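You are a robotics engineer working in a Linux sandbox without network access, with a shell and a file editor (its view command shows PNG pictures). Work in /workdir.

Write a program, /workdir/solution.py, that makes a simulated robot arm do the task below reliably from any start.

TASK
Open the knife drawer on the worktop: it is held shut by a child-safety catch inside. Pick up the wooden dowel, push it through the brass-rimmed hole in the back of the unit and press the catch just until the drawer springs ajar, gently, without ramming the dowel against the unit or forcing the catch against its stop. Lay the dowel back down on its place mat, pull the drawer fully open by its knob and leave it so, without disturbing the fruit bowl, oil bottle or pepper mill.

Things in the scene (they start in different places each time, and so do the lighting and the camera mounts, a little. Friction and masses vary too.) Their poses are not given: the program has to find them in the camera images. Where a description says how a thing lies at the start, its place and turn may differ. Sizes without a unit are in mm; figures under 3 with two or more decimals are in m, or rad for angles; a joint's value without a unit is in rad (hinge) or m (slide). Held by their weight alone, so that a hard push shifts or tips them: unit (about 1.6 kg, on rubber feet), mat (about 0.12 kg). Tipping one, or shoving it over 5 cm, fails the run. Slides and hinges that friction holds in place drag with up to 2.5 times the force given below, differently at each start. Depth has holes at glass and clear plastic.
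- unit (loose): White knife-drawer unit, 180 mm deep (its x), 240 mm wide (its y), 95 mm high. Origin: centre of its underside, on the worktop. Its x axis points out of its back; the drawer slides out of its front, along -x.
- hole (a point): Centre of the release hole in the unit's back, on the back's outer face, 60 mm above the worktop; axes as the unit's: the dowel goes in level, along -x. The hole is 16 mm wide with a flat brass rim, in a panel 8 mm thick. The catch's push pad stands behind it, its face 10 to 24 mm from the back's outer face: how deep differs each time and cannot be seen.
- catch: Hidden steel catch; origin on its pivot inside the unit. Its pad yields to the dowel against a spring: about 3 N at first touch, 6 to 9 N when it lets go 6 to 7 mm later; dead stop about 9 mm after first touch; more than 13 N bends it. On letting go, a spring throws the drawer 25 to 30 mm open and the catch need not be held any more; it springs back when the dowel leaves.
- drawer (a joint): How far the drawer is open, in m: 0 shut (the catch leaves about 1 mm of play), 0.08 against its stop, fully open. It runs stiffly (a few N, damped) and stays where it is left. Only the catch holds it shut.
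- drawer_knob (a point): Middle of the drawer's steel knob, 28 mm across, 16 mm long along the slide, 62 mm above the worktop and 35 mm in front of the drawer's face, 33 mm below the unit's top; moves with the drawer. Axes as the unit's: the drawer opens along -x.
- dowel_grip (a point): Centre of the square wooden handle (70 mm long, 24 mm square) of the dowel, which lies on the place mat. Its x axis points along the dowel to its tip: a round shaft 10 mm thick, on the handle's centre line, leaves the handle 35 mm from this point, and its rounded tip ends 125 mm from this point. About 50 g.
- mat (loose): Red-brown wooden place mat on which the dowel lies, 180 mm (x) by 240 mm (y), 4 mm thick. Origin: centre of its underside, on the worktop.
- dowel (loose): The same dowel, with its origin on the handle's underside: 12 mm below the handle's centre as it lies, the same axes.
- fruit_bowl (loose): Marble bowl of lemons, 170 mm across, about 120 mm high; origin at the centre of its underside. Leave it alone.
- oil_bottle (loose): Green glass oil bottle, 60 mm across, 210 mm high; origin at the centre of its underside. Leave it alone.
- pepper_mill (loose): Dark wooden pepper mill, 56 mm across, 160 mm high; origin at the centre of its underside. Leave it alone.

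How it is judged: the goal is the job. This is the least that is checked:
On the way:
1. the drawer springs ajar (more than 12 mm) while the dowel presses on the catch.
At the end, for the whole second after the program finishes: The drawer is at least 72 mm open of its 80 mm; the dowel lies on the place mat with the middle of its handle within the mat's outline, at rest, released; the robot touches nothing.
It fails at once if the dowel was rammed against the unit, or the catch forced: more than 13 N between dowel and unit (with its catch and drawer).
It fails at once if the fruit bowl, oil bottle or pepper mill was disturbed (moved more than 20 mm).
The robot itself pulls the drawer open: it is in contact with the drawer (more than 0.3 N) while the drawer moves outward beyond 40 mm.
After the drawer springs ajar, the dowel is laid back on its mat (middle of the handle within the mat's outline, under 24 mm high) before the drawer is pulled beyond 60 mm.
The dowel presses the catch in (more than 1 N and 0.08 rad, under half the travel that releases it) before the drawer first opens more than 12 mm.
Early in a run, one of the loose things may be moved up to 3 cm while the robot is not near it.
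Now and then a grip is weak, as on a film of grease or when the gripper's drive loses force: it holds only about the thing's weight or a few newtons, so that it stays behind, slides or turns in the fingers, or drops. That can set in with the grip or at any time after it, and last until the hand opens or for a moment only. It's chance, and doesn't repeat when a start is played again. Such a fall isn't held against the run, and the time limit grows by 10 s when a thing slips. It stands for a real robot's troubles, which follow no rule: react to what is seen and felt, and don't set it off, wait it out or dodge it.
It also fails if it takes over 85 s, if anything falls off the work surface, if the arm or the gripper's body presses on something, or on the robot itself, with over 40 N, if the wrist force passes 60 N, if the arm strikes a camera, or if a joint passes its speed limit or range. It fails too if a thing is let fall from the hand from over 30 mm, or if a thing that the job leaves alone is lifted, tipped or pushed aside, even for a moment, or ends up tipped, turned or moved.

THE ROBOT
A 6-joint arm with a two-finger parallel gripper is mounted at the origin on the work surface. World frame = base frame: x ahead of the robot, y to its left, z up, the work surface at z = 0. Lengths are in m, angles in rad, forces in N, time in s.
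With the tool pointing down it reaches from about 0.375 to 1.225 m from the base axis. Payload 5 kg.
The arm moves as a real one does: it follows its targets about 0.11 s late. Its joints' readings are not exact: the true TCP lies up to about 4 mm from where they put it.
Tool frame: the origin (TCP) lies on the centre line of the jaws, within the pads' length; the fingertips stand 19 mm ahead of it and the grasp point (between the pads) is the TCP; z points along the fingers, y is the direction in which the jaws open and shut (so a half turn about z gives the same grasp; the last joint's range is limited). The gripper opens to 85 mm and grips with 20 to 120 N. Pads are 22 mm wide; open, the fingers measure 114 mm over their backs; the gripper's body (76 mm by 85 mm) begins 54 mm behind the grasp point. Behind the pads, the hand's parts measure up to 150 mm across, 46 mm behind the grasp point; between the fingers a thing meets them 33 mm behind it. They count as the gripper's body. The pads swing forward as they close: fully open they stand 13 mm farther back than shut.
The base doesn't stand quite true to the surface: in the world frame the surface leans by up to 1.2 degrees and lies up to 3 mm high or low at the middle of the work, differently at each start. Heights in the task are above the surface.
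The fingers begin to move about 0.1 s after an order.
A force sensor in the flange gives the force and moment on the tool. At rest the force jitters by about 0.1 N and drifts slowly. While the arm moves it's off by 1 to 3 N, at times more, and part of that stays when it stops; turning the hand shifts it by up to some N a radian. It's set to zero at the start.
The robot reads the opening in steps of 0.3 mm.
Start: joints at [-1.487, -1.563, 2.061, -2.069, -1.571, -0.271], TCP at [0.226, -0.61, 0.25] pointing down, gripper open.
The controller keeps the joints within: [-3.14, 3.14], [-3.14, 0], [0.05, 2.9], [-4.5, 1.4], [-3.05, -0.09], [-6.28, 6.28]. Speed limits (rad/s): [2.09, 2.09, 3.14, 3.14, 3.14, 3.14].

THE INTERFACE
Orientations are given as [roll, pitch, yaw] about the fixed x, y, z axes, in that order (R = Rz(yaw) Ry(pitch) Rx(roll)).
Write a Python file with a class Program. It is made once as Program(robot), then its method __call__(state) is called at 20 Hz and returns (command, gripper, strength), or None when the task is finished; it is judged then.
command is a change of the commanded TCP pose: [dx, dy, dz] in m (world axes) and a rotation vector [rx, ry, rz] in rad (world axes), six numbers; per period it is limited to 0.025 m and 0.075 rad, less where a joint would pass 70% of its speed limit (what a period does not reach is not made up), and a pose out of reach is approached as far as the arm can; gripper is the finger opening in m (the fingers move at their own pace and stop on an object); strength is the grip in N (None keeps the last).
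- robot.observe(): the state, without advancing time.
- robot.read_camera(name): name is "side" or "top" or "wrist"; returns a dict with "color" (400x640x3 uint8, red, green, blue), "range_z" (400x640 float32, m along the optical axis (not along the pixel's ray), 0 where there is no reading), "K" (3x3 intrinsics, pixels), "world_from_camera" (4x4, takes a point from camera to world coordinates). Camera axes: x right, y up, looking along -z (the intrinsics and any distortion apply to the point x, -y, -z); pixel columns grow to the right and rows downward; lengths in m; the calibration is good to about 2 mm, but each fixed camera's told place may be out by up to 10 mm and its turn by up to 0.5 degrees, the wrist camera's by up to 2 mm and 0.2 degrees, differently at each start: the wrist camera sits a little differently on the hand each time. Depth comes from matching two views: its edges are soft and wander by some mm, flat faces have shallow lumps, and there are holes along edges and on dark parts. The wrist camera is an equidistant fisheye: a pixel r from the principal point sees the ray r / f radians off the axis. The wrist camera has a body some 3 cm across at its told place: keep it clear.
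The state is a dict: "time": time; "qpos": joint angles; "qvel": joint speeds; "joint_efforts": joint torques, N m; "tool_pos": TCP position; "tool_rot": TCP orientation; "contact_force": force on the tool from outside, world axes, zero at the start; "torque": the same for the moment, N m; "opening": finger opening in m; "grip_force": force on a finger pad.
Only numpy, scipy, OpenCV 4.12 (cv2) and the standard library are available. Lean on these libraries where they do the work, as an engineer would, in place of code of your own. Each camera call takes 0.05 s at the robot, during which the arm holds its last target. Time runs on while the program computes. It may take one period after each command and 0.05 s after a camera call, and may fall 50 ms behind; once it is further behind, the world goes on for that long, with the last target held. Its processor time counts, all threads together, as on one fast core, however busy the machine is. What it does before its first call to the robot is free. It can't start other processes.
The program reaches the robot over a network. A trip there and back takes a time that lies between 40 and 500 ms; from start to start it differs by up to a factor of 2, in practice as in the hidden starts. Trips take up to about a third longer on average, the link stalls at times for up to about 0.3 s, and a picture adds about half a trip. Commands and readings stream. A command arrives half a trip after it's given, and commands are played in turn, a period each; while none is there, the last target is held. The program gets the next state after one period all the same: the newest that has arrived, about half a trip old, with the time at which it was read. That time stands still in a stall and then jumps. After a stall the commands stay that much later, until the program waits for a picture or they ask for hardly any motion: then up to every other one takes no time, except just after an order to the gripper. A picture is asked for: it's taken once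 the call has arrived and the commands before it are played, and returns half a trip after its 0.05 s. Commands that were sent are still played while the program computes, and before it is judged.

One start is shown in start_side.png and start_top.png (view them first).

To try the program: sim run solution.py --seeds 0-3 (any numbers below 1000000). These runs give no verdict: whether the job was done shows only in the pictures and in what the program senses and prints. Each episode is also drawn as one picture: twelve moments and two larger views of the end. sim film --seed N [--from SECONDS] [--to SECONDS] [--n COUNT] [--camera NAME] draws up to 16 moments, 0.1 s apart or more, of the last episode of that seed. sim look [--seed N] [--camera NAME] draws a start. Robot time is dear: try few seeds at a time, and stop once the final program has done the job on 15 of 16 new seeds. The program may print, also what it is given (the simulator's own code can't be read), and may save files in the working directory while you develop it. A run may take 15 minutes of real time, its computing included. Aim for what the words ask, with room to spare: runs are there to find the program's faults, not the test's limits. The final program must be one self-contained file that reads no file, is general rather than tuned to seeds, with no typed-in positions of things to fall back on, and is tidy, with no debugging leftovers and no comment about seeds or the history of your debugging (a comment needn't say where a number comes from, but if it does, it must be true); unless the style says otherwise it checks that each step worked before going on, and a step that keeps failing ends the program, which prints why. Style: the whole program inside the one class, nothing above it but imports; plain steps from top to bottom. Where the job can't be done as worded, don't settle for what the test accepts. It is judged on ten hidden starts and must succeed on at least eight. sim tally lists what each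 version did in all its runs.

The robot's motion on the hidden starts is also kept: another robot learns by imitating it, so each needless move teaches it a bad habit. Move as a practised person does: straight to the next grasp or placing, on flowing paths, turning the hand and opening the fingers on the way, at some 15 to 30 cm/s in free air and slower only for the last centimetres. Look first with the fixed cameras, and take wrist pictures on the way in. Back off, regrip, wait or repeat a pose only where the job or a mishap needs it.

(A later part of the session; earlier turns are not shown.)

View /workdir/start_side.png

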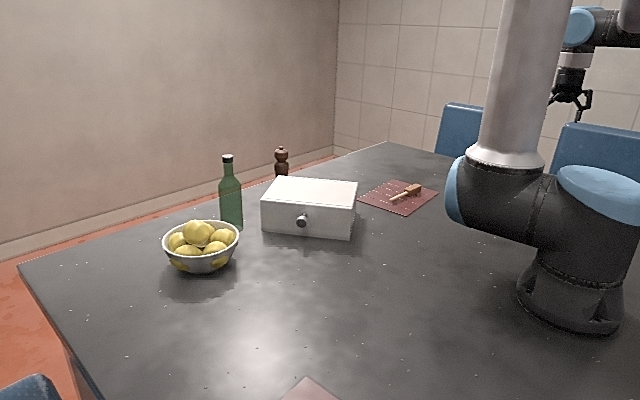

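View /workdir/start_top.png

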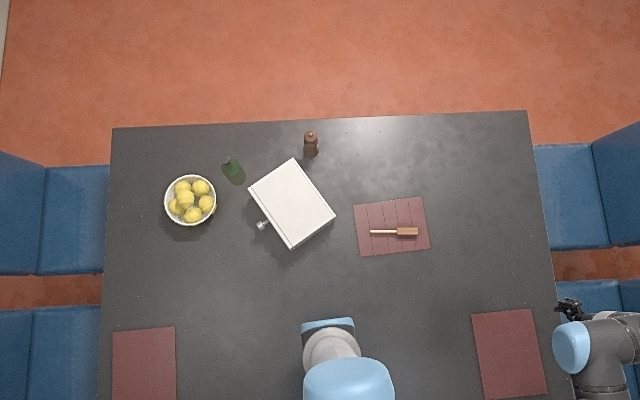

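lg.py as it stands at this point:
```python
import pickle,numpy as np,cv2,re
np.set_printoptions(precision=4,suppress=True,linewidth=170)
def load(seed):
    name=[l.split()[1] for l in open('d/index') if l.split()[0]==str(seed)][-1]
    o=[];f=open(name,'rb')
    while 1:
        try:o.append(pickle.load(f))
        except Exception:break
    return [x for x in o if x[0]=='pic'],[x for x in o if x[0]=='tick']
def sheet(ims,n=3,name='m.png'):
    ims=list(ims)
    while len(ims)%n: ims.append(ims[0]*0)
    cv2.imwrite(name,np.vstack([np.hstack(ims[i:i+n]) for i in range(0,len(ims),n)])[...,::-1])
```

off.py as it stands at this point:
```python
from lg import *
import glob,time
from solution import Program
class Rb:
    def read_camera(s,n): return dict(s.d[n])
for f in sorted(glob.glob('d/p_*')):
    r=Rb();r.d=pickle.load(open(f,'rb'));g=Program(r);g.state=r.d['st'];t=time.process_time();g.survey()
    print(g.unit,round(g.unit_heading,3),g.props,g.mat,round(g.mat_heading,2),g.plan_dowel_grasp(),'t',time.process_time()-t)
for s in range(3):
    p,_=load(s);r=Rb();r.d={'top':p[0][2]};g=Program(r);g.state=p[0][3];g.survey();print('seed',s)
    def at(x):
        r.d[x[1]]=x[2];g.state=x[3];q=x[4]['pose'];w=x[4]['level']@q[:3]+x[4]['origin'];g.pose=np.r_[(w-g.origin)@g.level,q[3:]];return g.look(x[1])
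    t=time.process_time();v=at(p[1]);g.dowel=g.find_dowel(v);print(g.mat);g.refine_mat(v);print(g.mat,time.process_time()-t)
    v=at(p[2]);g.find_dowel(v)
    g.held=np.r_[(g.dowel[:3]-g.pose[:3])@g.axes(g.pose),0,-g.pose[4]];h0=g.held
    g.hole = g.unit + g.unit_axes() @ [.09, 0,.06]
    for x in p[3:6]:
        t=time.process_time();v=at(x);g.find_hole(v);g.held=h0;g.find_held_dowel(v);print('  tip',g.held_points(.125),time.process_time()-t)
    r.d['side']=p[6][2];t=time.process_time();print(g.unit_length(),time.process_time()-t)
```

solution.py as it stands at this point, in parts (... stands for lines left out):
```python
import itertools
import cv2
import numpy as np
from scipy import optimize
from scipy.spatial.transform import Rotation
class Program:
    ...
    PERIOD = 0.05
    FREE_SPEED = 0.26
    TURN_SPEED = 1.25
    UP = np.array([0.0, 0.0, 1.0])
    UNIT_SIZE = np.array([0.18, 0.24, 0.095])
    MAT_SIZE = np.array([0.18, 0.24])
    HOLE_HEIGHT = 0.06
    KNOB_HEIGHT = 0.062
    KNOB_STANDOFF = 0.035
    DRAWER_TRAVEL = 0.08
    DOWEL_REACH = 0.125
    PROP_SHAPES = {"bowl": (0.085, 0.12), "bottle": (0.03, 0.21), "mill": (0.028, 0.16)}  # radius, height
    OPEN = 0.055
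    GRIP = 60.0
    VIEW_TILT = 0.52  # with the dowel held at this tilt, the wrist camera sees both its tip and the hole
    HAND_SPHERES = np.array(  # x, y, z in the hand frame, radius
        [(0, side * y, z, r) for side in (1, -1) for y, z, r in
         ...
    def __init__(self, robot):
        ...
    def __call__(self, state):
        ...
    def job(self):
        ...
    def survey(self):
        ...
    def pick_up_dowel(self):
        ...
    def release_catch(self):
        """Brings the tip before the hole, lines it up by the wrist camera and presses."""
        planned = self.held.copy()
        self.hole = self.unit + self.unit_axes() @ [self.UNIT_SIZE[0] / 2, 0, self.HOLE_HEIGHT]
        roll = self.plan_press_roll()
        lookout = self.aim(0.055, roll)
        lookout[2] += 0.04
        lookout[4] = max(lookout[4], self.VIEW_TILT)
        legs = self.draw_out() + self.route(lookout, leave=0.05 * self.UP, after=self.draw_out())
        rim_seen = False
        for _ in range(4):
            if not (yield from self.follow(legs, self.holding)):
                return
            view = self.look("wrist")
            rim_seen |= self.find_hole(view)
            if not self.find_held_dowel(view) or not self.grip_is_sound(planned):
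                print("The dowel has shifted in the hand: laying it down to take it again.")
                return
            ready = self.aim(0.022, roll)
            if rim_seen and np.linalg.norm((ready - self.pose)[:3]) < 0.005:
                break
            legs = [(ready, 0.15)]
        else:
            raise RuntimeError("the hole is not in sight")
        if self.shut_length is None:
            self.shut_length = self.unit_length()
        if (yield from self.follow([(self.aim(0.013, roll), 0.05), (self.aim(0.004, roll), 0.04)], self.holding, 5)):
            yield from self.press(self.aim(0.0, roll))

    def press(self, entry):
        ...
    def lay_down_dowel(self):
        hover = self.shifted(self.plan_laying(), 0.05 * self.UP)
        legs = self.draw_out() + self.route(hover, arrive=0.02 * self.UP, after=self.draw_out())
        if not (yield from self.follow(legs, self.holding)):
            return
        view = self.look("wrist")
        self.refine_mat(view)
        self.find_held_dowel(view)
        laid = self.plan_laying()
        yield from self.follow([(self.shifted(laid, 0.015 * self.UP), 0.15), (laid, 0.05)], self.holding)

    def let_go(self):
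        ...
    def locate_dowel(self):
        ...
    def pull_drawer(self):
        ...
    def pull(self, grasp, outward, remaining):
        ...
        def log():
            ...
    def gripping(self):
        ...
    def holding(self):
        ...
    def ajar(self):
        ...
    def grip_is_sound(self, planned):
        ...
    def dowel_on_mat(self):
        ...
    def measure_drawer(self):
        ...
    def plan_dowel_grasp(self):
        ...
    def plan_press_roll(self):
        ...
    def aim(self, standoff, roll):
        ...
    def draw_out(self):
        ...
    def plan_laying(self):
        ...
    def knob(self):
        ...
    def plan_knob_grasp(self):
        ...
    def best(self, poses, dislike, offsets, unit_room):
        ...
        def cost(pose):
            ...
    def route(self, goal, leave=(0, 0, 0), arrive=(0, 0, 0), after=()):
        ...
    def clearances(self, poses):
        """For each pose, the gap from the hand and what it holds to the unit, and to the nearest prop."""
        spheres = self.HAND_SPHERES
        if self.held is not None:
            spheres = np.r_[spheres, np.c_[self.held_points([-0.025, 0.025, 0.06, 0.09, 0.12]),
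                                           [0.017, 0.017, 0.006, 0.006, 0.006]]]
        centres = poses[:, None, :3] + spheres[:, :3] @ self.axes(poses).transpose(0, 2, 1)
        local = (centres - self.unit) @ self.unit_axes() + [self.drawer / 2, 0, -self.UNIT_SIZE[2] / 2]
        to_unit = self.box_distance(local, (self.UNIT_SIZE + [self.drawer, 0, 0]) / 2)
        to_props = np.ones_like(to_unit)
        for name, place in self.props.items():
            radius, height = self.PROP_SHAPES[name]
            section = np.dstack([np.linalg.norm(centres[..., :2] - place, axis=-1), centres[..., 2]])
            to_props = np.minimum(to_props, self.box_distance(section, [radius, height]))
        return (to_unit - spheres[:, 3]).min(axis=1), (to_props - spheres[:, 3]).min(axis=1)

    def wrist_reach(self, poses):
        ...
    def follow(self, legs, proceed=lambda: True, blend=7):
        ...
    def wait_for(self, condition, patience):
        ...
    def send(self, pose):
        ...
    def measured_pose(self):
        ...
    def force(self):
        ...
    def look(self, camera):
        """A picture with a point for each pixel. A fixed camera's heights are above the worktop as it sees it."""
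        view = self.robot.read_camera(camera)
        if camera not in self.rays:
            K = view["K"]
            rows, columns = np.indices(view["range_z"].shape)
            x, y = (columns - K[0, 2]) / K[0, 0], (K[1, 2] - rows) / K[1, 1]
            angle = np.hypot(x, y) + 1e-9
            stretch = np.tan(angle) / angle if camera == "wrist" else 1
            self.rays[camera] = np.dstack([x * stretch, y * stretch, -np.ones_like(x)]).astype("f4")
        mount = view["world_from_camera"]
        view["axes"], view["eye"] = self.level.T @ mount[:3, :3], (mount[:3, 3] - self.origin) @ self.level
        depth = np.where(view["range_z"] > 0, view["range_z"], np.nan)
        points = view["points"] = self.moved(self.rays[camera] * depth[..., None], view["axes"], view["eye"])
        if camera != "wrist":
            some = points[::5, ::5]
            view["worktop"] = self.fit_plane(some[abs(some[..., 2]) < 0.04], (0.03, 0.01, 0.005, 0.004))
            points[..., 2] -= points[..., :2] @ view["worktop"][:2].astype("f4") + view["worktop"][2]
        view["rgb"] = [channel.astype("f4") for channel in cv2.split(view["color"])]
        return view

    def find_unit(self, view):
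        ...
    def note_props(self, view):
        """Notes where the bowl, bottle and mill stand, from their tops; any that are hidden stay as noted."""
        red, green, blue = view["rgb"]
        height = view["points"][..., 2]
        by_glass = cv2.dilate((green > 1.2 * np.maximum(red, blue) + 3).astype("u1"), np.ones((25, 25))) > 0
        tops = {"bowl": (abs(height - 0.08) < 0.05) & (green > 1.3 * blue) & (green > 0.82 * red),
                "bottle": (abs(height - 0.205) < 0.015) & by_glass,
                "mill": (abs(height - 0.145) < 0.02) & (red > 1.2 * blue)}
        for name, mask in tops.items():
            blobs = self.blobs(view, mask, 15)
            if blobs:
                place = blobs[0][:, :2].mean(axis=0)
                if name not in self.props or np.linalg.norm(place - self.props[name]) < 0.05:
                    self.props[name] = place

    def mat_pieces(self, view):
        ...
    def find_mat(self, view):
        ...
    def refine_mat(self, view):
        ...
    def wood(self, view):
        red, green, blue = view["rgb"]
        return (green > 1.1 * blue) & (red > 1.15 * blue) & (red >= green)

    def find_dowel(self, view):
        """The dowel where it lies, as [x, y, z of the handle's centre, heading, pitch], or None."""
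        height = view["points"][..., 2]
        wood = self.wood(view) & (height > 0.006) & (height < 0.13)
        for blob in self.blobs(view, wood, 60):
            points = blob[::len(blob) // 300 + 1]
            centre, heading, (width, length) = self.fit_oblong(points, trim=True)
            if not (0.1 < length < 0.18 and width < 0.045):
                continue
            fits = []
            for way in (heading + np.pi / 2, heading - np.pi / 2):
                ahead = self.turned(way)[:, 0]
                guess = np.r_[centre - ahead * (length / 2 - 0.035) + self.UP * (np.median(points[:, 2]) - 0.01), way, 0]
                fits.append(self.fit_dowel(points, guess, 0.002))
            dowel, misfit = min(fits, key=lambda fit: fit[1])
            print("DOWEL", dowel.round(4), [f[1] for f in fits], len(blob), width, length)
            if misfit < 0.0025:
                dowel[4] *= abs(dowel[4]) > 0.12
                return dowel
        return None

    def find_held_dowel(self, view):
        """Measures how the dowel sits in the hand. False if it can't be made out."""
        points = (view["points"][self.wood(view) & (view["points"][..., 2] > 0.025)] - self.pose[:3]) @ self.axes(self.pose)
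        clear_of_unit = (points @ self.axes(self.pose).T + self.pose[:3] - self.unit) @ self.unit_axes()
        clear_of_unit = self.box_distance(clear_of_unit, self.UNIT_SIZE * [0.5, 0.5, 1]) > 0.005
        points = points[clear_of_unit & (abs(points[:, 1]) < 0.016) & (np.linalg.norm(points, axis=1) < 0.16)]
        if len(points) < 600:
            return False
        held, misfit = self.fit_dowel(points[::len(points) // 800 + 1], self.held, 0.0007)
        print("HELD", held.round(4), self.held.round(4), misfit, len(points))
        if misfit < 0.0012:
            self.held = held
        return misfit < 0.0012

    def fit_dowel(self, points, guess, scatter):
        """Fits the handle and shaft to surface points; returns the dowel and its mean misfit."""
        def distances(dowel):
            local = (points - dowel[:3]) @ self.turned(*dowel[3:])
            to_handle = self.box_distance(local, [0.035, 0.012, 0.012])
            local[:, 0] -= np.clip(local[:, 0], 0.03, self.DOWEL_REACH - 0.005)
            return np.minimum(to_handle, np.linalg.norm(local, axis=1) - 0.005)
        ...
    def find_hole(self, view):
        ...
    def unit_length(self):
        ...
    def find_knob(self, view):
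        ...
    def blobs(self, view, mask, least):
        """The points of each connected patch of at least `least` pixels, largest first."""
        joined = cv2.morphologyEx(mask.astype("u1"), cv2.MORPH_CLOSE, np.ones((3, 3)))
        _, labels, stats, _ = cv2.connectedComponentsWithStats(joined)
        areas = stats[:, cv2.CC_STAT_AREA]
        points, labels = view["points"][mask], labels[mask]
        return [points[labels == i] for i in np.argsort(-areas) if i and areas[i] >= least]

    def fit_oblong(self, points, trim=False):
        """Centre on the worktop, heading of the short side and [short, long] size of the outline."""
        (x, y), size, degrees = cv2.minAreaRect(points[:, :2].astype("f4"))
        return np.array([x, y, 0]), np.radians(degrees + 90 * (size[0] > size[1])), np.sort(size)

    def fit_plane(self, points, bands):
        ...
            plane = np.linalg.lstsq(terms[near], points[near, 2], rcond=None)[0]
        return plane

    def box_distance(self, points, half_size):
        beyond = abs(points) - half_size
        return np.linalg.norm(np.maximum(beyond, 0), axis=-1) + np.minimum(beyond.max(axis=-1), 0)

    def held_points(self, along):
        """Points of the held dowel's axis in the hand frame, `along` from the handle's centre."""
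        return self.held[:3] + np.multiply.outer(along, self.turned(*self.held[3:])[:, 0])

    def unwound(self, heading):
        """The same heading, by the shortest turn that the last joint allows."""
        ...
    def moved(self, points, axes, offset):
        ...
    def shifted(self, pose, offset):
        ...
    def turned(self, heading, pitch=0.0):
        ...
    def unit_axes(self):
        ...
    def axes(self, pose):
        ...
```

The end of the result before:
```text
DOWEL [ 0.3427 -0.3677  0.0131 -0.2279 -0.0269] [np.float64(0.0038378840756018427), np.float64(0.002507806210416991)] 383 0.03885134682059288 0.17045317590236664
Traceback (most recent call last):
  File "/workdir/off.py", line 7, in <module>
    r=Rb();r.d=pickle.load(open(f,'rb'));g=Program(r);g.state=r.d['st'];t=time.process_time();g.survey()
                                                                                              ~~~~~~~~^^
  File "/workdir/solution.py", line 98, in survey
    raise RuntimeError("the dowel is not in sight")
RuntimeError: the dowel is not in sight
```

```bash
cd /workdir; cat > a.py <<'E'
from lg import *
import glob
from solution import Program
class Rb:
    def read_camera(s,n): return dict(s.d[n])
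ims=[]
for f in sorted(glob.glob('d/p_*')):
    r=Rb();r.d=pickle.load(open(f,'rb'));g=Program(r);v=g.look('top');h=v['points'][...,2]
    c=v['color'].copy();m=g.wood(v)&(h>.006);c2=c.copy();c2[m]=(0,255,0)
    hh=cv2.applyColorMap(np.clip(np.nan_to_num(h)/.03*255,0,255).astype('uint8'),cv2.COLORMAP_TURBO)[...,::-1]
    ims.append(cv2.resize(np.hstack([a[180:315,360:500] for a in (c,c2,hh)]),None,fx=2.2,fy=2.2,interpolation=0))
sheet(ims,2)
E
python3 a.py
```

View /workdir/m.png

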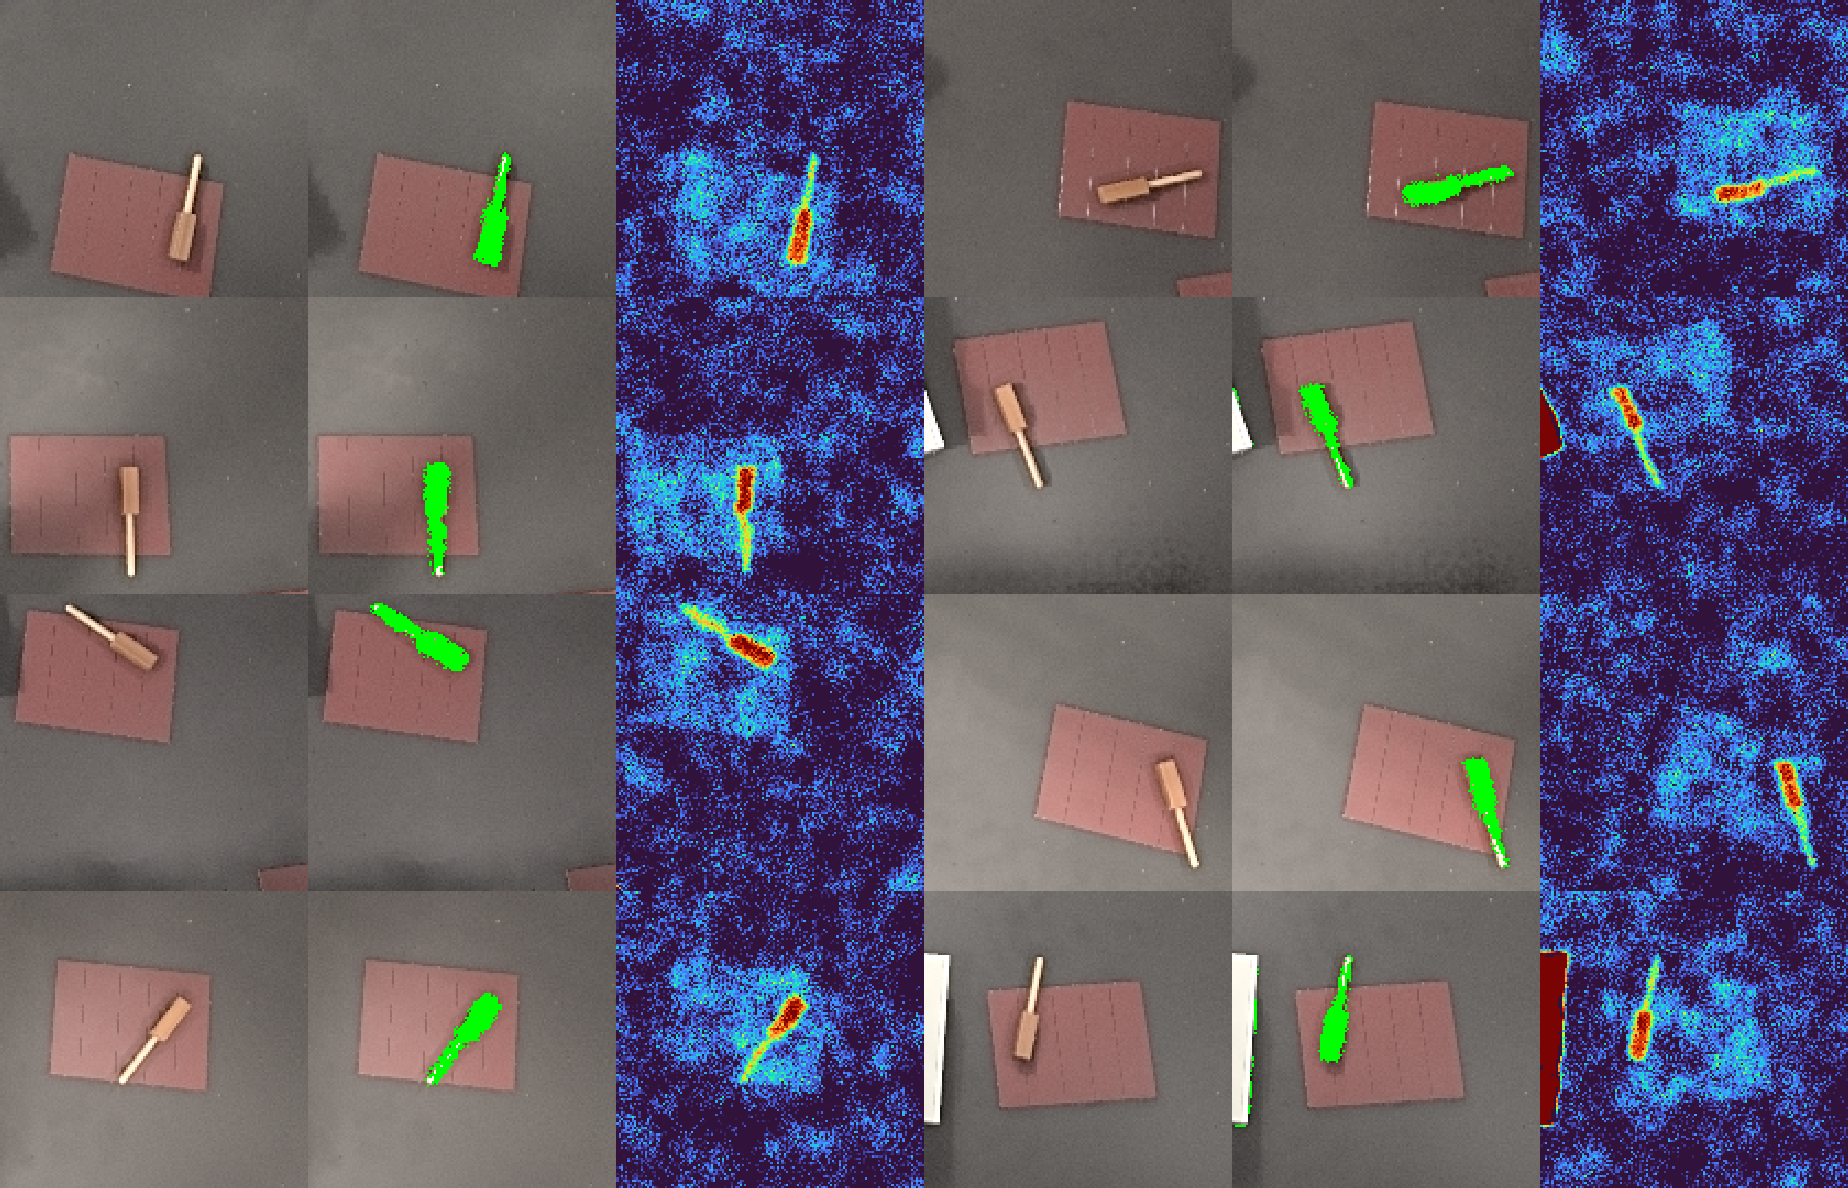

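```bash
cd /workdir; python3 - <<'E'
s=open('solution.py').read()
def rep(a,b):
    global s
    assert s.count(a)==1,a
    s=s.replace(a,b)
rep('''        if camera != "wrist":
            some = points[::5, ::5]
            view["worktop"] = self.fit_plane(some[abs(some[..., 2]) < 0.04], (0.03, 0.01, 0.005, 0.004))
            points[..., 2] -= points[..., :2] @ view["worktop"][:2].astype("f4") + view["worktop"][2]
''','''        some = points[::5, ::5]
        a, b, c = view["worktop"] = self.fit_plane(some[abs(some[..., 2]) < 0.04], (0.02, 0.008, 0.005, 0.004))
        view["height"] = cv2.transform(points, np.array([[-a, -b, 1, -c]]))
        if camera != "wrist":
            points[..., 2] = view["height"]
''')
rep('''        return (green > 1.1 * blue) & (red > 1.15 * blue) & (red >= green)
''','''        tinted = (green > 1.1 * blue) & (red > 1.15 * blue) & (red >= green)
        return cv2.morphologyEx(tinted.astype("u1"), cv2.MORPH_CLOSE, np.ones((7, 7))) > 0
''')
rep('''        height = view["points"][..., 2]
        wood = self.wood(view) & (height > 0.006) & (height < 0.13)
''','''        wood = self.wood(view) & (view["height"] > 0.01) & (view["height"] < 0.13)
''')
rep(", trim=True","");rep(", trim=False","")
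rep("if misfit < 0.0025","if misfit < 0.003")
open('solution.py','w').write(s)
E
OMP_NUM_THREADS=1 python3 off.py
```

```text
DOWEL [ 0.3433 -0.3678  0.014  -0.2077  0.01  ] [np.float64(0.003245294489905761), np.float64(0.0019478317591337647)] 309 0.03279758244752884 0.16642417013645172
[0.4629 0.0627 0.    ] 5.224 {'bowl': array([0.6402, 0.459 ], dtype=float32), 'mill': array([0.7805, 0.0491], dtype=float32)} [ 0.3569 -0.3026  0.    ] 2.97 [ 0.3482 -0.3688  0.027  -0.2077  0.52    0.    ] t 0.06362274299999998
DOWEL [ 0.3877 -0.3885  0.013  -1.3977 -0.0114] [np.float64(0.003513639233202723), np.float64(0.002166721032577246)] 280 0.03398139402270317 0.17421478033065796
[0.6401 0.0862 0.    ] 5.442 {'bowl': array([0.6419, 0.4452], dtype=float32), 'mill': array([0.8235, 0.0306], dtype=float32)} [ 0.4211 -0.4268  0.    ] 2.91 [ 0.3886 -0.3934  0.026  -1.3977  0.52    0.    ] t 0.048734326999999966
DOWEL [ 0.3987 -0.2761  0.0171  3.0552 -0.0321] [np.float64(0.002239099393896869), np.float64(0.003324716594355478)] 329 0.03603309765458107 0.16079610586166382
[0.5706 0.211  0.    ] 5.272 {'bowl': array([0.632, 0.505], dtype=float32), 'bottle': array([0.7551, 0.2533], dtype=float32), 'mill': array([0.7877, 0.1253], dtype=float32)} [ 0.394  -0.2185  0.    ] 3.1 [ 0.3937 -0.2757  0.0301 -3.2279  0.52    0.    ] t 0.03069470099999999
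DOWEL [ 0.5406 -0.2383  0.0125  3.4564  0.0287] [np.float64(0.0020225971487818077), np.float64(0.0030826513889363394)] 251 0.03342254459857941 0.16457700729370117
[ 0.5693 -0.0038  0.    ] 4.997 {'bowl': array([0.6531, 0.3966], dtype=float32), 'bottle': array([0.7335, 0.2388], dtype=float32), 'mill': array([0.8047, 0.074 ], dtype=float32)} [ 0.5745 -0.2866  0.    ] 0.12 [ 0.5359 -0.2398  0.0255 -2.8268  0.52    0.    ] t 0.03381706599999995
DOWEL [ 0.5873 -0.3175  0.0173  0.865  -0.0267] [np.float64(0.0037915233051941627), np.float64(0.0023426959430542203)] 340 0.03817787393927574 0.16526983678340912
[0.6356 0.0367 0.    ] 4.825 {'bowl': array([0.653, 0.437], dtype=float32), 'bottle': array([0.6841, 0.2777], dtype=float32), 'mill': array([0.8104, 0.1387], dtype=float32)} [ 0.557  -0.2562  0.    ] 2.9 [ 0.5905 -0.3137  0.0303  0.865   0.52    0.    ] t 0.03373166299999997
DOWEL [ 0.4605 -0.4826  0.0138  3.416  -0.0436] [np.float64(0.001991753570395054), np.float64(0.003159608500364546)] 268 0.03283447027206421 0.1625434309244156
[0.6011 0.1714 0.    ] 5.344 {'bowl': array([0.638 , 0.4646], dtype=float32), 'bottle': array([0.7265, 0.3046], dtype=float32), 'mill': array([0.7834, 0.0951], dtype=float32)} [ 0.4664 -0.4096  0.    ] 2.97 [ 0.4557 -0.484   0.0268 -2.8672  0.52    0.    ] t 0.03760327000000008
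DOWEL [ 0.5354 -0.377   0.0156  2.4627 -0.0061] [np.float64(0.002228933280572941), np.float64(0.0039176251948372645)] 317 0.03775421530008316 0.165068119764328
[0.5329 0.1378 0.    ] 5.364 {'bowl': array([0.634 , 0.4093], dtype=float32), 'bottle': array([0.7392, 0.2199], dtype=float32), 'mill': array([0.769 , 0.1249], dtype=float32)} [ 0.5233 -0.3176  0.    ] 3.06 [ 0.5315 -0.3738  0.0286 -3.8205  0.52    0.    ] t 0.036772107
DOWEL [ 0.5244 -0.25    0.0142 -0.1614  0.021 ] [np.float64(0.003272634965555031), np.float64(0.001853832768300049)] 273 0.033560603857040405 0.16729244589805603
[ 0.4992 -0.0281  0.    ] 4.711 {'bowl': array([0.5818, 0.4506], dtype=float32), 'bottle': array([0.7617, 0.2335], dtype=float32), 'mill': array([0.7633, 0.0852], dtype=float32)} [ 0.5206 -0.3253  0.    ] 0.16 [ 0.5293 -0.2508  0.0272 -0.1614  0.52    0.    ] t 0.04214903999999997
DOWEL [ 0.5406 -0.2383  0.0125  3.4564  0.0287] [np.float64(0.0020225971487818077), np.float64(0.0030826513889363394)] 251 0.03342254459857941 0.16457700729370117
seed 0
DOWEL [ 0.5344 -0.2326  0.0186  3.4552 -0.0045] [np.float64(0.0006064532479633719), np.float64(0.0028613956341365667)] 3998 0.027634963393211365 0.1631261259317398
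[ 0.5745 -0.2866  0.    ]
[ 0.5669 -0.2812  0.0068] 0.0237087170000001
DOWEL [ 0.5336 -0.2325  0.0196  3.4559 -0.015 ] [np.float64(0.0013593259303598096), np.float64(0.0028323341976227946)] 10173 0.02580936811864376 0.154961958527565
HOLE [ 0.591  -0.1046  0.065 ] 0.9332531094551086 0.0 0.003841955937739636 0.008526607479766874 0.012314254122164428
HELD [-0.0013 -0.0019  0.0174  0.0262 -0.7245] [-0.0093 -0.0008 -0.0086  0.     -0.5   ] 0.002631120071129556 10072
  tip [ 0.1004 -0.0008 -0.0686] 0.019151872000000014
HOLE [ 0.5909 -0.1045  0.0645] 0.9351925849914551 0.0 5.291301130766286e-05 0.0064959228624581625 -0.000634450196960368
HELD [-0.0084 -0.001  -0.0089  0.0038 -0.5096] [-0.0093 -0.0008 -0.0086  0.     -0.5   ] 0.0012470149565763724 9883
  tip [ 0.1004 -0.0008 -0.0686] 0.014411476000000034
HOLE [ 0.591  -0.1045  0.0645] 0.90814608335495 0.0 -0.0017447903041393886 0.006960622024556907 -0.0004451378300670796
HELD [-0.0094 -0.0014 -0.0082  0.0088 -0.5098] [-0.0093 -0.0008 -0.0086  0.     -0.5   ] 0.0012687524484776868 10003
  tip [ 0.1004 -0.0008 -0.0686] 0.015632878000000017
LENGTH 0.08603351423807995 -0.08628758139439116 549 566
0.1723210956324711 0.011582603999999996
DOWEL [ 0.3987 -0.2761  0.0171  3.0552 -0.0321] [np.float64(0.002239099393896869), np.float64(0.003324716594355478)] 329 0.03603309765458107 0.16079610586166382
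seed 1
DOWEL [ 0.407  -0.2856  0.0211  3.0761 -0.0062] [np.float64(0.0005484403229942341), np.float64(0.0026939272030487202)] 4526 0.0258509311825037 0.16330082714557648
[ 0.394  -0.2185  0.    ]
[ 0.3936 -0.2282  0.0089] 0.024265808
DOWEL [ 0.4055 -0.2865  0.0211  3.0822 -0.0093] [np.float64(0.0011036732920234398), np.float64(0.002919793285345049)] 10254 0.02556915394961834 0.1563398838043213
HOLE [0.6455 0.1112 0.0645] 0.9294905066490173 0.0 0.02405714625323048 -0.0024947356608036805 0.033641907730978644
  tip [ 0.0994 -0.     -0.0679] 0.011719623999999929
HOLE [0.6455 0.1112 0.0645] 0.8709204792976379 0.0 -3.161197858383631e-05 -0.0007195869213032383 -0.0005019470311617858
  tip [ 0.0994 -0.     -0.0679] 0.010851771999999982
HOLE [0.6455 0.1112 0.064 ] 0.8927428126335144 0.0 -0.0002181273430462205 0.0012279095615595533 -0.0005085437411791924
  tip [ 0.0994 -0.     -0.0679] 0.010963831999999951
LENGTH 0.09281547551259543 -0.08167133556367441 699 828
0.17448681107626984 0.010343392000000007
Traceback (most recent call last):
  File "/workdir/off.py", line 10, in <module>
    p,_=load(s);r=Rb();r.d={'top':p[0][2]};g=Program(r);g.state=p[0][3];g.survey();print('seed',s)
                                                                        ~~~~~~~~^^
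  File "/workdir/solution.py", line 95, in survey
    self.note_props(self.look("side"))
                    ~~~~~~~~~^^^^^^^^
  File "/workdir/solution.py", line 404, in look
    view = self.robot.read_camera(camera)
  File "/workdir/off.py", line 5, in read_camera
    def read_camera(s,n): return dict(s.d[n])
                                      ~~~^^^
KeyError: 'side'
```

```bash
cd /workdir; cat > a.py <<'E'
from lg import *
import glob
from solution import Program
class Rb:
    def read_camera(s,n): return dict(s.d[n])
for f in sorted(glob.glob('d/p_*')):
    r=Rb();r.d=pickle.load(open(f,'rb'));g=Program(r)
    for n in('top','side'):
        v=g.look(n);red,green,blue=v['rgb'];h=v['height']
        glass=cv2.erode(np.isnan(h).astype('u1'),np.ones((7,7)))>0
        gg=glass&(green>np.maximum(red,blue))
        print(n,v['worktop'],glass.sum(),gg.sum(),np.median(v['color'][gg],0),[(len(b),b.mean(0)) for b in g.blobs(v,(abs(h-.205)<.015)&(cv2.dilate(gg.astype('u1'),np.ones((41,41)))>0),10)])
E
python3 a.py
```

```text
top [ 0.0167  0.0003 -0.0113] 139 94 [78.  88.5 67. ] [(50, array([0.7415, 0.2411, 0.2044], dtype=float32))]
side [ 0.0205 -0.0014 -0.0096] 790 778 [82. 96. 71.] [(48, array([0.7384, 0.257 , 0.2018], dtype=float32))]
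top [0.0044 0.0152 0.0041] 152 91 [80. 91. 69.] [(46, array([0.7599, 0.2808, 0.2063], dtype=float32))]
side [ 0.0095  0.016  -0.0085] 861 584 [79.  95.5 70. ] [(52, array([0.7619, 0.2865, 0.2026], dtype=float32))]
top [-0.0215  0.0058  0.0035] 151 151 [ 93. 118.  82.] [(58, array([0.7551, 0.2533, 0.2061], dtype=float32))]
side [-0.02   -0.0045  0.0059] 598 598 [33. 48. 31.] [(27, array([0.7625, 0.2421, 0.2012], dtype=float32))]
top [-0.0045  0.0122  0.0098] 148 143 [ 86. 103.  72.] [(42, array([0.7335, 0.2388, 0.2061], dtype=float32))]
side [-0.0056  0.0114 -0.007 ] 711 711 [ 82. 113.  78.] [(46, array([0.7298, 0.2413, 0.1999], dtype=float32))]
top [-0.003   0.0181 -0.0069] 134 114 [84. 96. 73.] [(50, array([0.6841, 0.2777, 0.2048], dtype=float32))]
side [ 0.004   0.0169 -0.0042] 857 857 [ 82. 110.  78.] [(68, array([0.6847, 0.2844, 0.2012], dtype=float32))]
top [-0.0153 -0.0013  0.0002] 154 154 [105. 149. 100.] [(45, array([0.7265, 0.3046, 0.204 ], dtype=float32))]
side [-0.0164 -0.0018  0.0065] 900 898 [106. 133.  92.] [(54, array([0.724 , 0.3045, 0.2006], dtype=float32))]
top [-0.015  -0.0013  0.0136] 137 135 [122. 136. 104.] [(43, array([0.7415, 0.2206, 0.205 ], dtype=float32))]
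side [-0.0067  0.0012  0.0148] 795 795 [34. 46. 30.] [(35, array([0.7432, 0.2331, 0.2022], dtype=float32))]
top [ 0.0136  0.0156 -0.013 ] 161 161 [90. 98. 78.] [(41, array([0.7617, 0.2335, 0.2044], dtype=float32))]
side [ 0.0091  0.015  -0.0071] 753 737 [78. 98. 72.] [(40, array([0.7648, 0.244 , 0.2025], dtype=float32))]
```

```bash
cd /workdir; cat > ed.py <<'E'
class Ed:
    def __enter__(s): s.s=open('solution.py').read(); return s
    def __call__(s,a,b):
        assert s.s.count(a)==1,(s.s.count(a),a)
        s.s=s.s.replace(a,b)
    def func(s,name,new):
        i=s.s.index('    def %s('%name); j=s.s.find('\n\n    def ',i); k=s.s.find('\n\n    # ---',i)
        j=min(x for x in (j,k,len(s.s)-1) if x>0)
        s.s=s.s[:i]+new.strip('\n')+s.s[j:]
    def __exit__(s,t,*a):
        if t is None: open('solution.py','w').write(s.s)
E
python3 - <<'E'
from ed import Ed
with Ed() as rep:
  rep('''        by_glass = cv2.dilate((green > 1.2 * np.maximum(red, blue) + 3).astype("u1"), np.ones((25, 25))) > 0
''','''        glass = cv2.erode((np.isnan(height) & (green > np.maximum(red, blue))).astype("u1"), np.ones((5, 5)))
        by_glass = cv2.dilate(glass, np.ones((45, 45))) > 0
''')
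  rep.func('find_held_dowel','''
    def find_held_dowel(self, view):
        """Measures how the dowel sits in the hand. False if it can't be made out."""
        depth = cv2.medianBlur(view["range_z"], 3)
        smooth = cv2.morphologyEx(depth, cv2.MORPH_GRADIENT, np.ones((3, 3))) < 0.005
        points = view["points"][self.wood(view) & smooth & (view["height"] > 0.012)]
        points = (points[self.unit_distance(points) > 0.005] - self.pose[:3]) @ self.axes(self.pose)
        points = points[(abs(points[:, 1]) < 0.016) & (np.linalg.norm(points, axis=1) < 0.16)]
        if len(points) < 600:
            return False
        held, misfit = self.fit_dowel(points[::len(points) // 800 + 1], self.held, 0.0007)
        print("HELD", held.round(4), self.held.round(4), misfit, len(points))
        if misfit < 0.0012:
            self.held = held
        return misfit < 0.0012
''')
  rep('''        local = (centres - self.unit) @ self.unit_axes() + [self.drawer / 2, 0, -self.UNIT_SIZE[2] / 2]
        to_unit = self.box_distance(local, (self.UNIT_SIZE + [self.drawer, 0, 0]) / 2)
''','''        to_unit = self.unit_distance(centres)
''')
  rep('''    def held_points(''','''    def unit_distance(self, points):
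        local = (points - self.unit) @ self.unit_axes() + [self.drawer / 2, 0, -self.UNIT_SIZE[2] / 2]
        return self.box_distance(local, (self.UNIT_SIZE + [self.drawer, 0, 0]) / 2)

    def held_points(''')
E
cat >> off.py <<'E'
    if s!=1:
        d=cv2.medianBlur(v['range_z'],3);sm=cv2.morphologyEx(d, cv2.MORPH_GRADIENT, np.ones((3, 3))) < 0.005
        L=(((v['points']-g.pose[:3])@g.axes(g.pose))-g.held[:3])@g.turned(*g.held[3:]);m=g.wood(v)&sm&(abs(L[...,1])<.016)&(abs(L[...,2])<.02)
        L=L[m]
        for a in np.arange(-.035,.13,.01):
            q=L[(L[:,0]>a)&(L[:,0]<a+.01)]
            if len(q):print('%.3f'%a,len(q),np.percentile(q[:,1],[2,50,98])*1e3,np.median(q[abs(q[:,1])<.002,2])*1e3)
        print(L[:,0].max())
E
OMP_NUM_THREADS=1 python3 off.py | grep -v ^DOWEL
```

```text
[0.4629 0.0627 0.    ] 5.224 {'bowl': array([0.6548, 0.4397], dtype=float32), 'bottle': array([0.7415, 0.2411], dtype=float32), 'mill': array([0.7805, 0.0491], dtype=float32)} [ 0.3569 -0.3026  0.    ] 2.97 [ 0.3482 -0.3688  0.027  -0.2077  0.52    0.    ] t 0.037428934000000025
[0.6401 0.0862 0.    ] 5.442 {'bowl': array([0.6472, 0.4311], dtype=float32), 'bottle': array([0.7599, 0.2808], dtype=float32), 'mill': array([0.8235, 0.0306], dtype=float32)} [ 0.4211 -0.4268  0.    ] 2.91 [ 0.3886 -0.3934  0.026  -1.3977  0.52    0.    ] t 0.029073543000000035
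[0.5706 0.211  0.    ] 5.272 {'bowl': array([0.632, 0.505], dtype=float32), 'bottle': array([0.7551, 0.2533], dtype=float32), 'mill': array([0.7877, 0.1253], dtype=float32)} [ 0.394  -0.2185  0.    ] 3.1 [ 0.3937 -0.2757  0.0301 -3.2279  0.52    0.    ] t 0.027529391000000014
[ 0.5693 -0.0038  0.    ] 4.997 {'bowl': array([0.6531, 0.3966], dtype=float32), 'bottle': array([0.7335, 0.2388], dtype=float32), 'mill': array([0.8047, 0.074 ], dtype=float32)} [ 0.5745 -0.2866  0.    ] 0.12 [ 0.5359 -0.2398  0.0255 -2.8268  0.52    0.    ] t 0.02657529399999997
[0.6356 0.0367 0.    ] 4.825 {'bowl': array([0.653, 0.437], dtype=float32), 'bottle': array([0.6841, 0.2777], dtype=float32), 'mill': array([0.8104, 0.1387], dtype=float32)} [ 0.557  -0.2562  0.    ] 2.9 [ 0.5905 -0.3137  0.0303  0.865   0.52    0.    ] t 0.025794786000000014
[0.6011 0.1714 0.    ] 5.344 {'bowl': array([0.638 , 0.4646], dtype=float32), 'bottle': array([0.7265, 0.3046], dtype=float32), 'mill': array([0.7834, 0.0951], dtype=float32)} [ 0.4664 -0.4096  0.    ] 2.97 [ 0.4557 -0.484   0.0268 -2.8672  0.52    0.    ] t 0.029073209000000044
[0.5329 0.1378 0.    ] 5.364 {'bowl': array([0.634 , 0.4093], dtype=float32), 'bottle': array([0.7415, 0.2206], dtype=float32), 'mill': array([0.769 , 0.1249], dtype=float32)} [ 0.5233 -0.3176  0.    ] 3.06 [ 0.5315 -0.3738  0.0286 -3.8205  0.52    0.    ] t 0.02928153299999997
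[ 0.4992 -0.0281  0.    ] 4.711 {'bowl': array([0.5818, 0.4506], dtype=float32), 'bottle': array([0.7617, 0.2335], dtype=float32), 'mill': array([0.7633, 0.0852], dtype=float32)} [ 0.5206 -0.3253  0.    ] 0.16 [ 0.5293 -0.2508  0.0272 -0.1614  0.52    0.    ] t 0.03398593799999999
seed 0
[ 0.5745 -0.2866  0.    ]
[ 0.5669 -0.2812  0.0068] 0.019377659000000103
HOLE [ 0.591  -0.1046  0.065 ] 0.9332531094551086 0.0 0.003841955937739636 0.008526607479766874 0.012314254122164428
HELD [-0.0069 -0.0009 -0.0069  0.0054 -0.5035] [-0.0093 -0.0008 -0.0086  0.     -0.5   ] 0.0008322078640290251 8255
  tip [ 0.1026 -0.0003 -0.0672] 0.014653687000000026
HOLE [ 0.5909 -0.1045  0.0645] 0.9351925849914551 0.0 5.291301130766286e-05 0.0064959228624581625 -0.000634450196960368
HELD [-0.0103 -0.0015 -0.008   0.0158 -0.5053] [-0.0093 -0.0008 -0.0086  0.     -0.5   ] 0.0008570754636138296 8300
  tip [ 0.0991  0.0002 -0.0685] 0.012156224000000049
HOLE [ 0.591  -0.1045  0.0645] 0.90814608335495 0.0 -0.0017447903041393886 0.006960622024556907 -0.0004451378300670796
HELD [-0.0106 -0.002  -0.0077  0.0198 -0.5062] [-0.0093 -0.0008 -0.0086  0.     -0.5   ] 0.0008619399553304645 8268
  tip [ 0.0987  0.0002 -0.0683] 0.011944933999999963
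LENGTH 0.08603351423807995 -0.08628758139439116 549 566
0.1723210956324711 0.009755540999999979
-0.035 164 [-9.0467 -2.95    6.3518] 11.684467296338905
-0.025 820 [-9.1319  0.2813  9.6254] 11.827665404900713
-0.015 938 [-10.1773   0.6339  10.8714] 11.784091740006595
-0.005 989 [-10.4788   0.0452  10.6894] 11.975915105385276
0.005 1044 [-10.7626   0.2964  11.1743] 11.952700139840216
0.015 1036 [-10.3422   1.0218  12.3074] 11.83614155883578
0.025 888 [-9.782   0.7872 11.2508] 12.050718679155828
0.035 260 [-3.1273  1.0019  4.9248] 4.938033972274601
0.045 275 [-3.0929  0.4055  3.8586] 4.936548546084897
0.055 243 [-2.6135  0.9438  4.0131] 4.761285335578639
0.065 257 [-3.644   0.1757  3.8032] 4.882143641341083
0.075 222 [-3.976  -0.1316  3.3391] 4.919273927149741
0.085 195 [-3.8447 -0.3584  2.7777] 4.959105817100063
0.095 177 [-3.8767 -0.5666  2.3654] 4.862408071604857
0.105 193 [-4.3183 -0.2821  3.5506] 5.116513600547085
0.115 94 [-3.6331 -0.2043  2.785 ] 4.895214267138042
0.14592913218852155
seed 1
[ 0.394  -0.2185  0.    ]
[ 0.3936 -0.2282  0.0089] 0.021228385000000016
HOLE [0.6455 0.1112 0.0645] 0.9294905066490173 0.0 0.02405714625323048 -0.0024947356608036805 0.033641907730978644
  tip [ 0.0994 -0.     -0.0679] 0.009790471000000078
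HOLE [0.6455 0.1112 0.0645] 0.8709204792976379 0.0 -3.161197858383631e-05 -0.0007195869213032383 -0.0005019470311617858
  tip [ 0.0994 -0.     -0.0679] 0.00935616100000003
HOLE [0.6455 0.1112 0.064 ] 0.8927428126335144 0.0 -0.0002181273430462205 0.0012279095615595533 -0.0005085437411791924
  tip [ 0.0994 -0.     -0.0679] 0.009451030999999999
LENGTH 0.09281547551259543 -0.08167133556367441 699 828
0.17448681107626984 0.009014151000000026
seed 2
[ 0.4211 -0.4268  0.    ]
[ 0.4118 -0.4249  0.0034] 0.022773859000000063
HOLE [0.71   0.035  0.0615] 0.8409785628318787 0.09408127208480566 -0.0077825752727317815 0.016279306300665753 -0.005591874977780207
HELD [-0.0078 -0.0004 -0.0065 -0.0018 -0.5083] [-0.0084 -0.0005 -0.009   0.     -0.5   ] 0.0007966529119089637 8285
  tip [ 0.1014 -0.0006 -0.0673] 0.01569562899999999
HOLE [0.7099 0.035  0.062 ] 0.9188178777694702 0.0 0.0011591189809912587 0.010675376323670932 -0.0005822296565269883
HELD [-0.0099 -0.0015 -0.0085  0.0134 -0.5111] [-0.0084 -0.0005 -0.009   0.     -0.5   ] 0.0009363554949773801 8367
  tip [ 0.0991 -0.     -0.0697] 0.015088557000000002
HOLE [0.7099 0.0351 0.0615] 0.9259583950042725 0.0 -0.002157471219306597 0.007660439341529959 -0.00058400676617092
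HELD [-0.0107 -0.0014 -0.0082  0.0126 -0.5096] [-0.0084 -0.0005 -0.009   0.     -0.5   ] 0.0008627336239601548 8379
  tip [ 0.0984 -0.0001 -0.0691] 0.015411697999999974
LENGTH 0.09058856339188515 -0.08417009154556657 582 570
0.1747586549374517 0.012155974000000014
-0.035 234 [-9.3947 -2.6461  7.6789] 11.923940206343756
-0.025 855 [-9.5087  0.1019  9.5144] 11.831081023453246
-0.015 971 [-10.6163   0.0434  10.3746] 12.002137467576215
-0.005 1001 [-10.6137   0.0018  10.7229] 11.835423848434255
0.005 1018 [-10.6748   0.2012  11.0654] 12.04826494135211
0.015 1035 [-11.5464   0.5431  11.9183] 11.855865264005537
0.025 876 [-9.6617  1.2038 11.3055] 11.940083823604699
0.035 260 [-3.6142  0.6126  4.5732] 4.933423169569039
0.045 279 [-3.5768  0.4563  4.0161] 4.653157627110881
0.055 242 [-3.0417  0.2581  3.7717] 4.806261727554244
0.065 247 [-3.6598  0.0555  3.635 ] 4.799744184209399
0.075 227 [-3.3636  0.1077  3.402 ] 4.714611382316951
0.085 195 [-3.3736  0.1786  3.1787] 4.936506527869079
0.095 163 [-3.0259 -0.0845  2.8971] 4.732673726215669
0.105 169 [-4.0223 -0.4325  2.6504] 4.989986650269449
0.115 89 [-4.3452 -0.5544  3.0786] 4.821680975947628
0.16397066676092367
```

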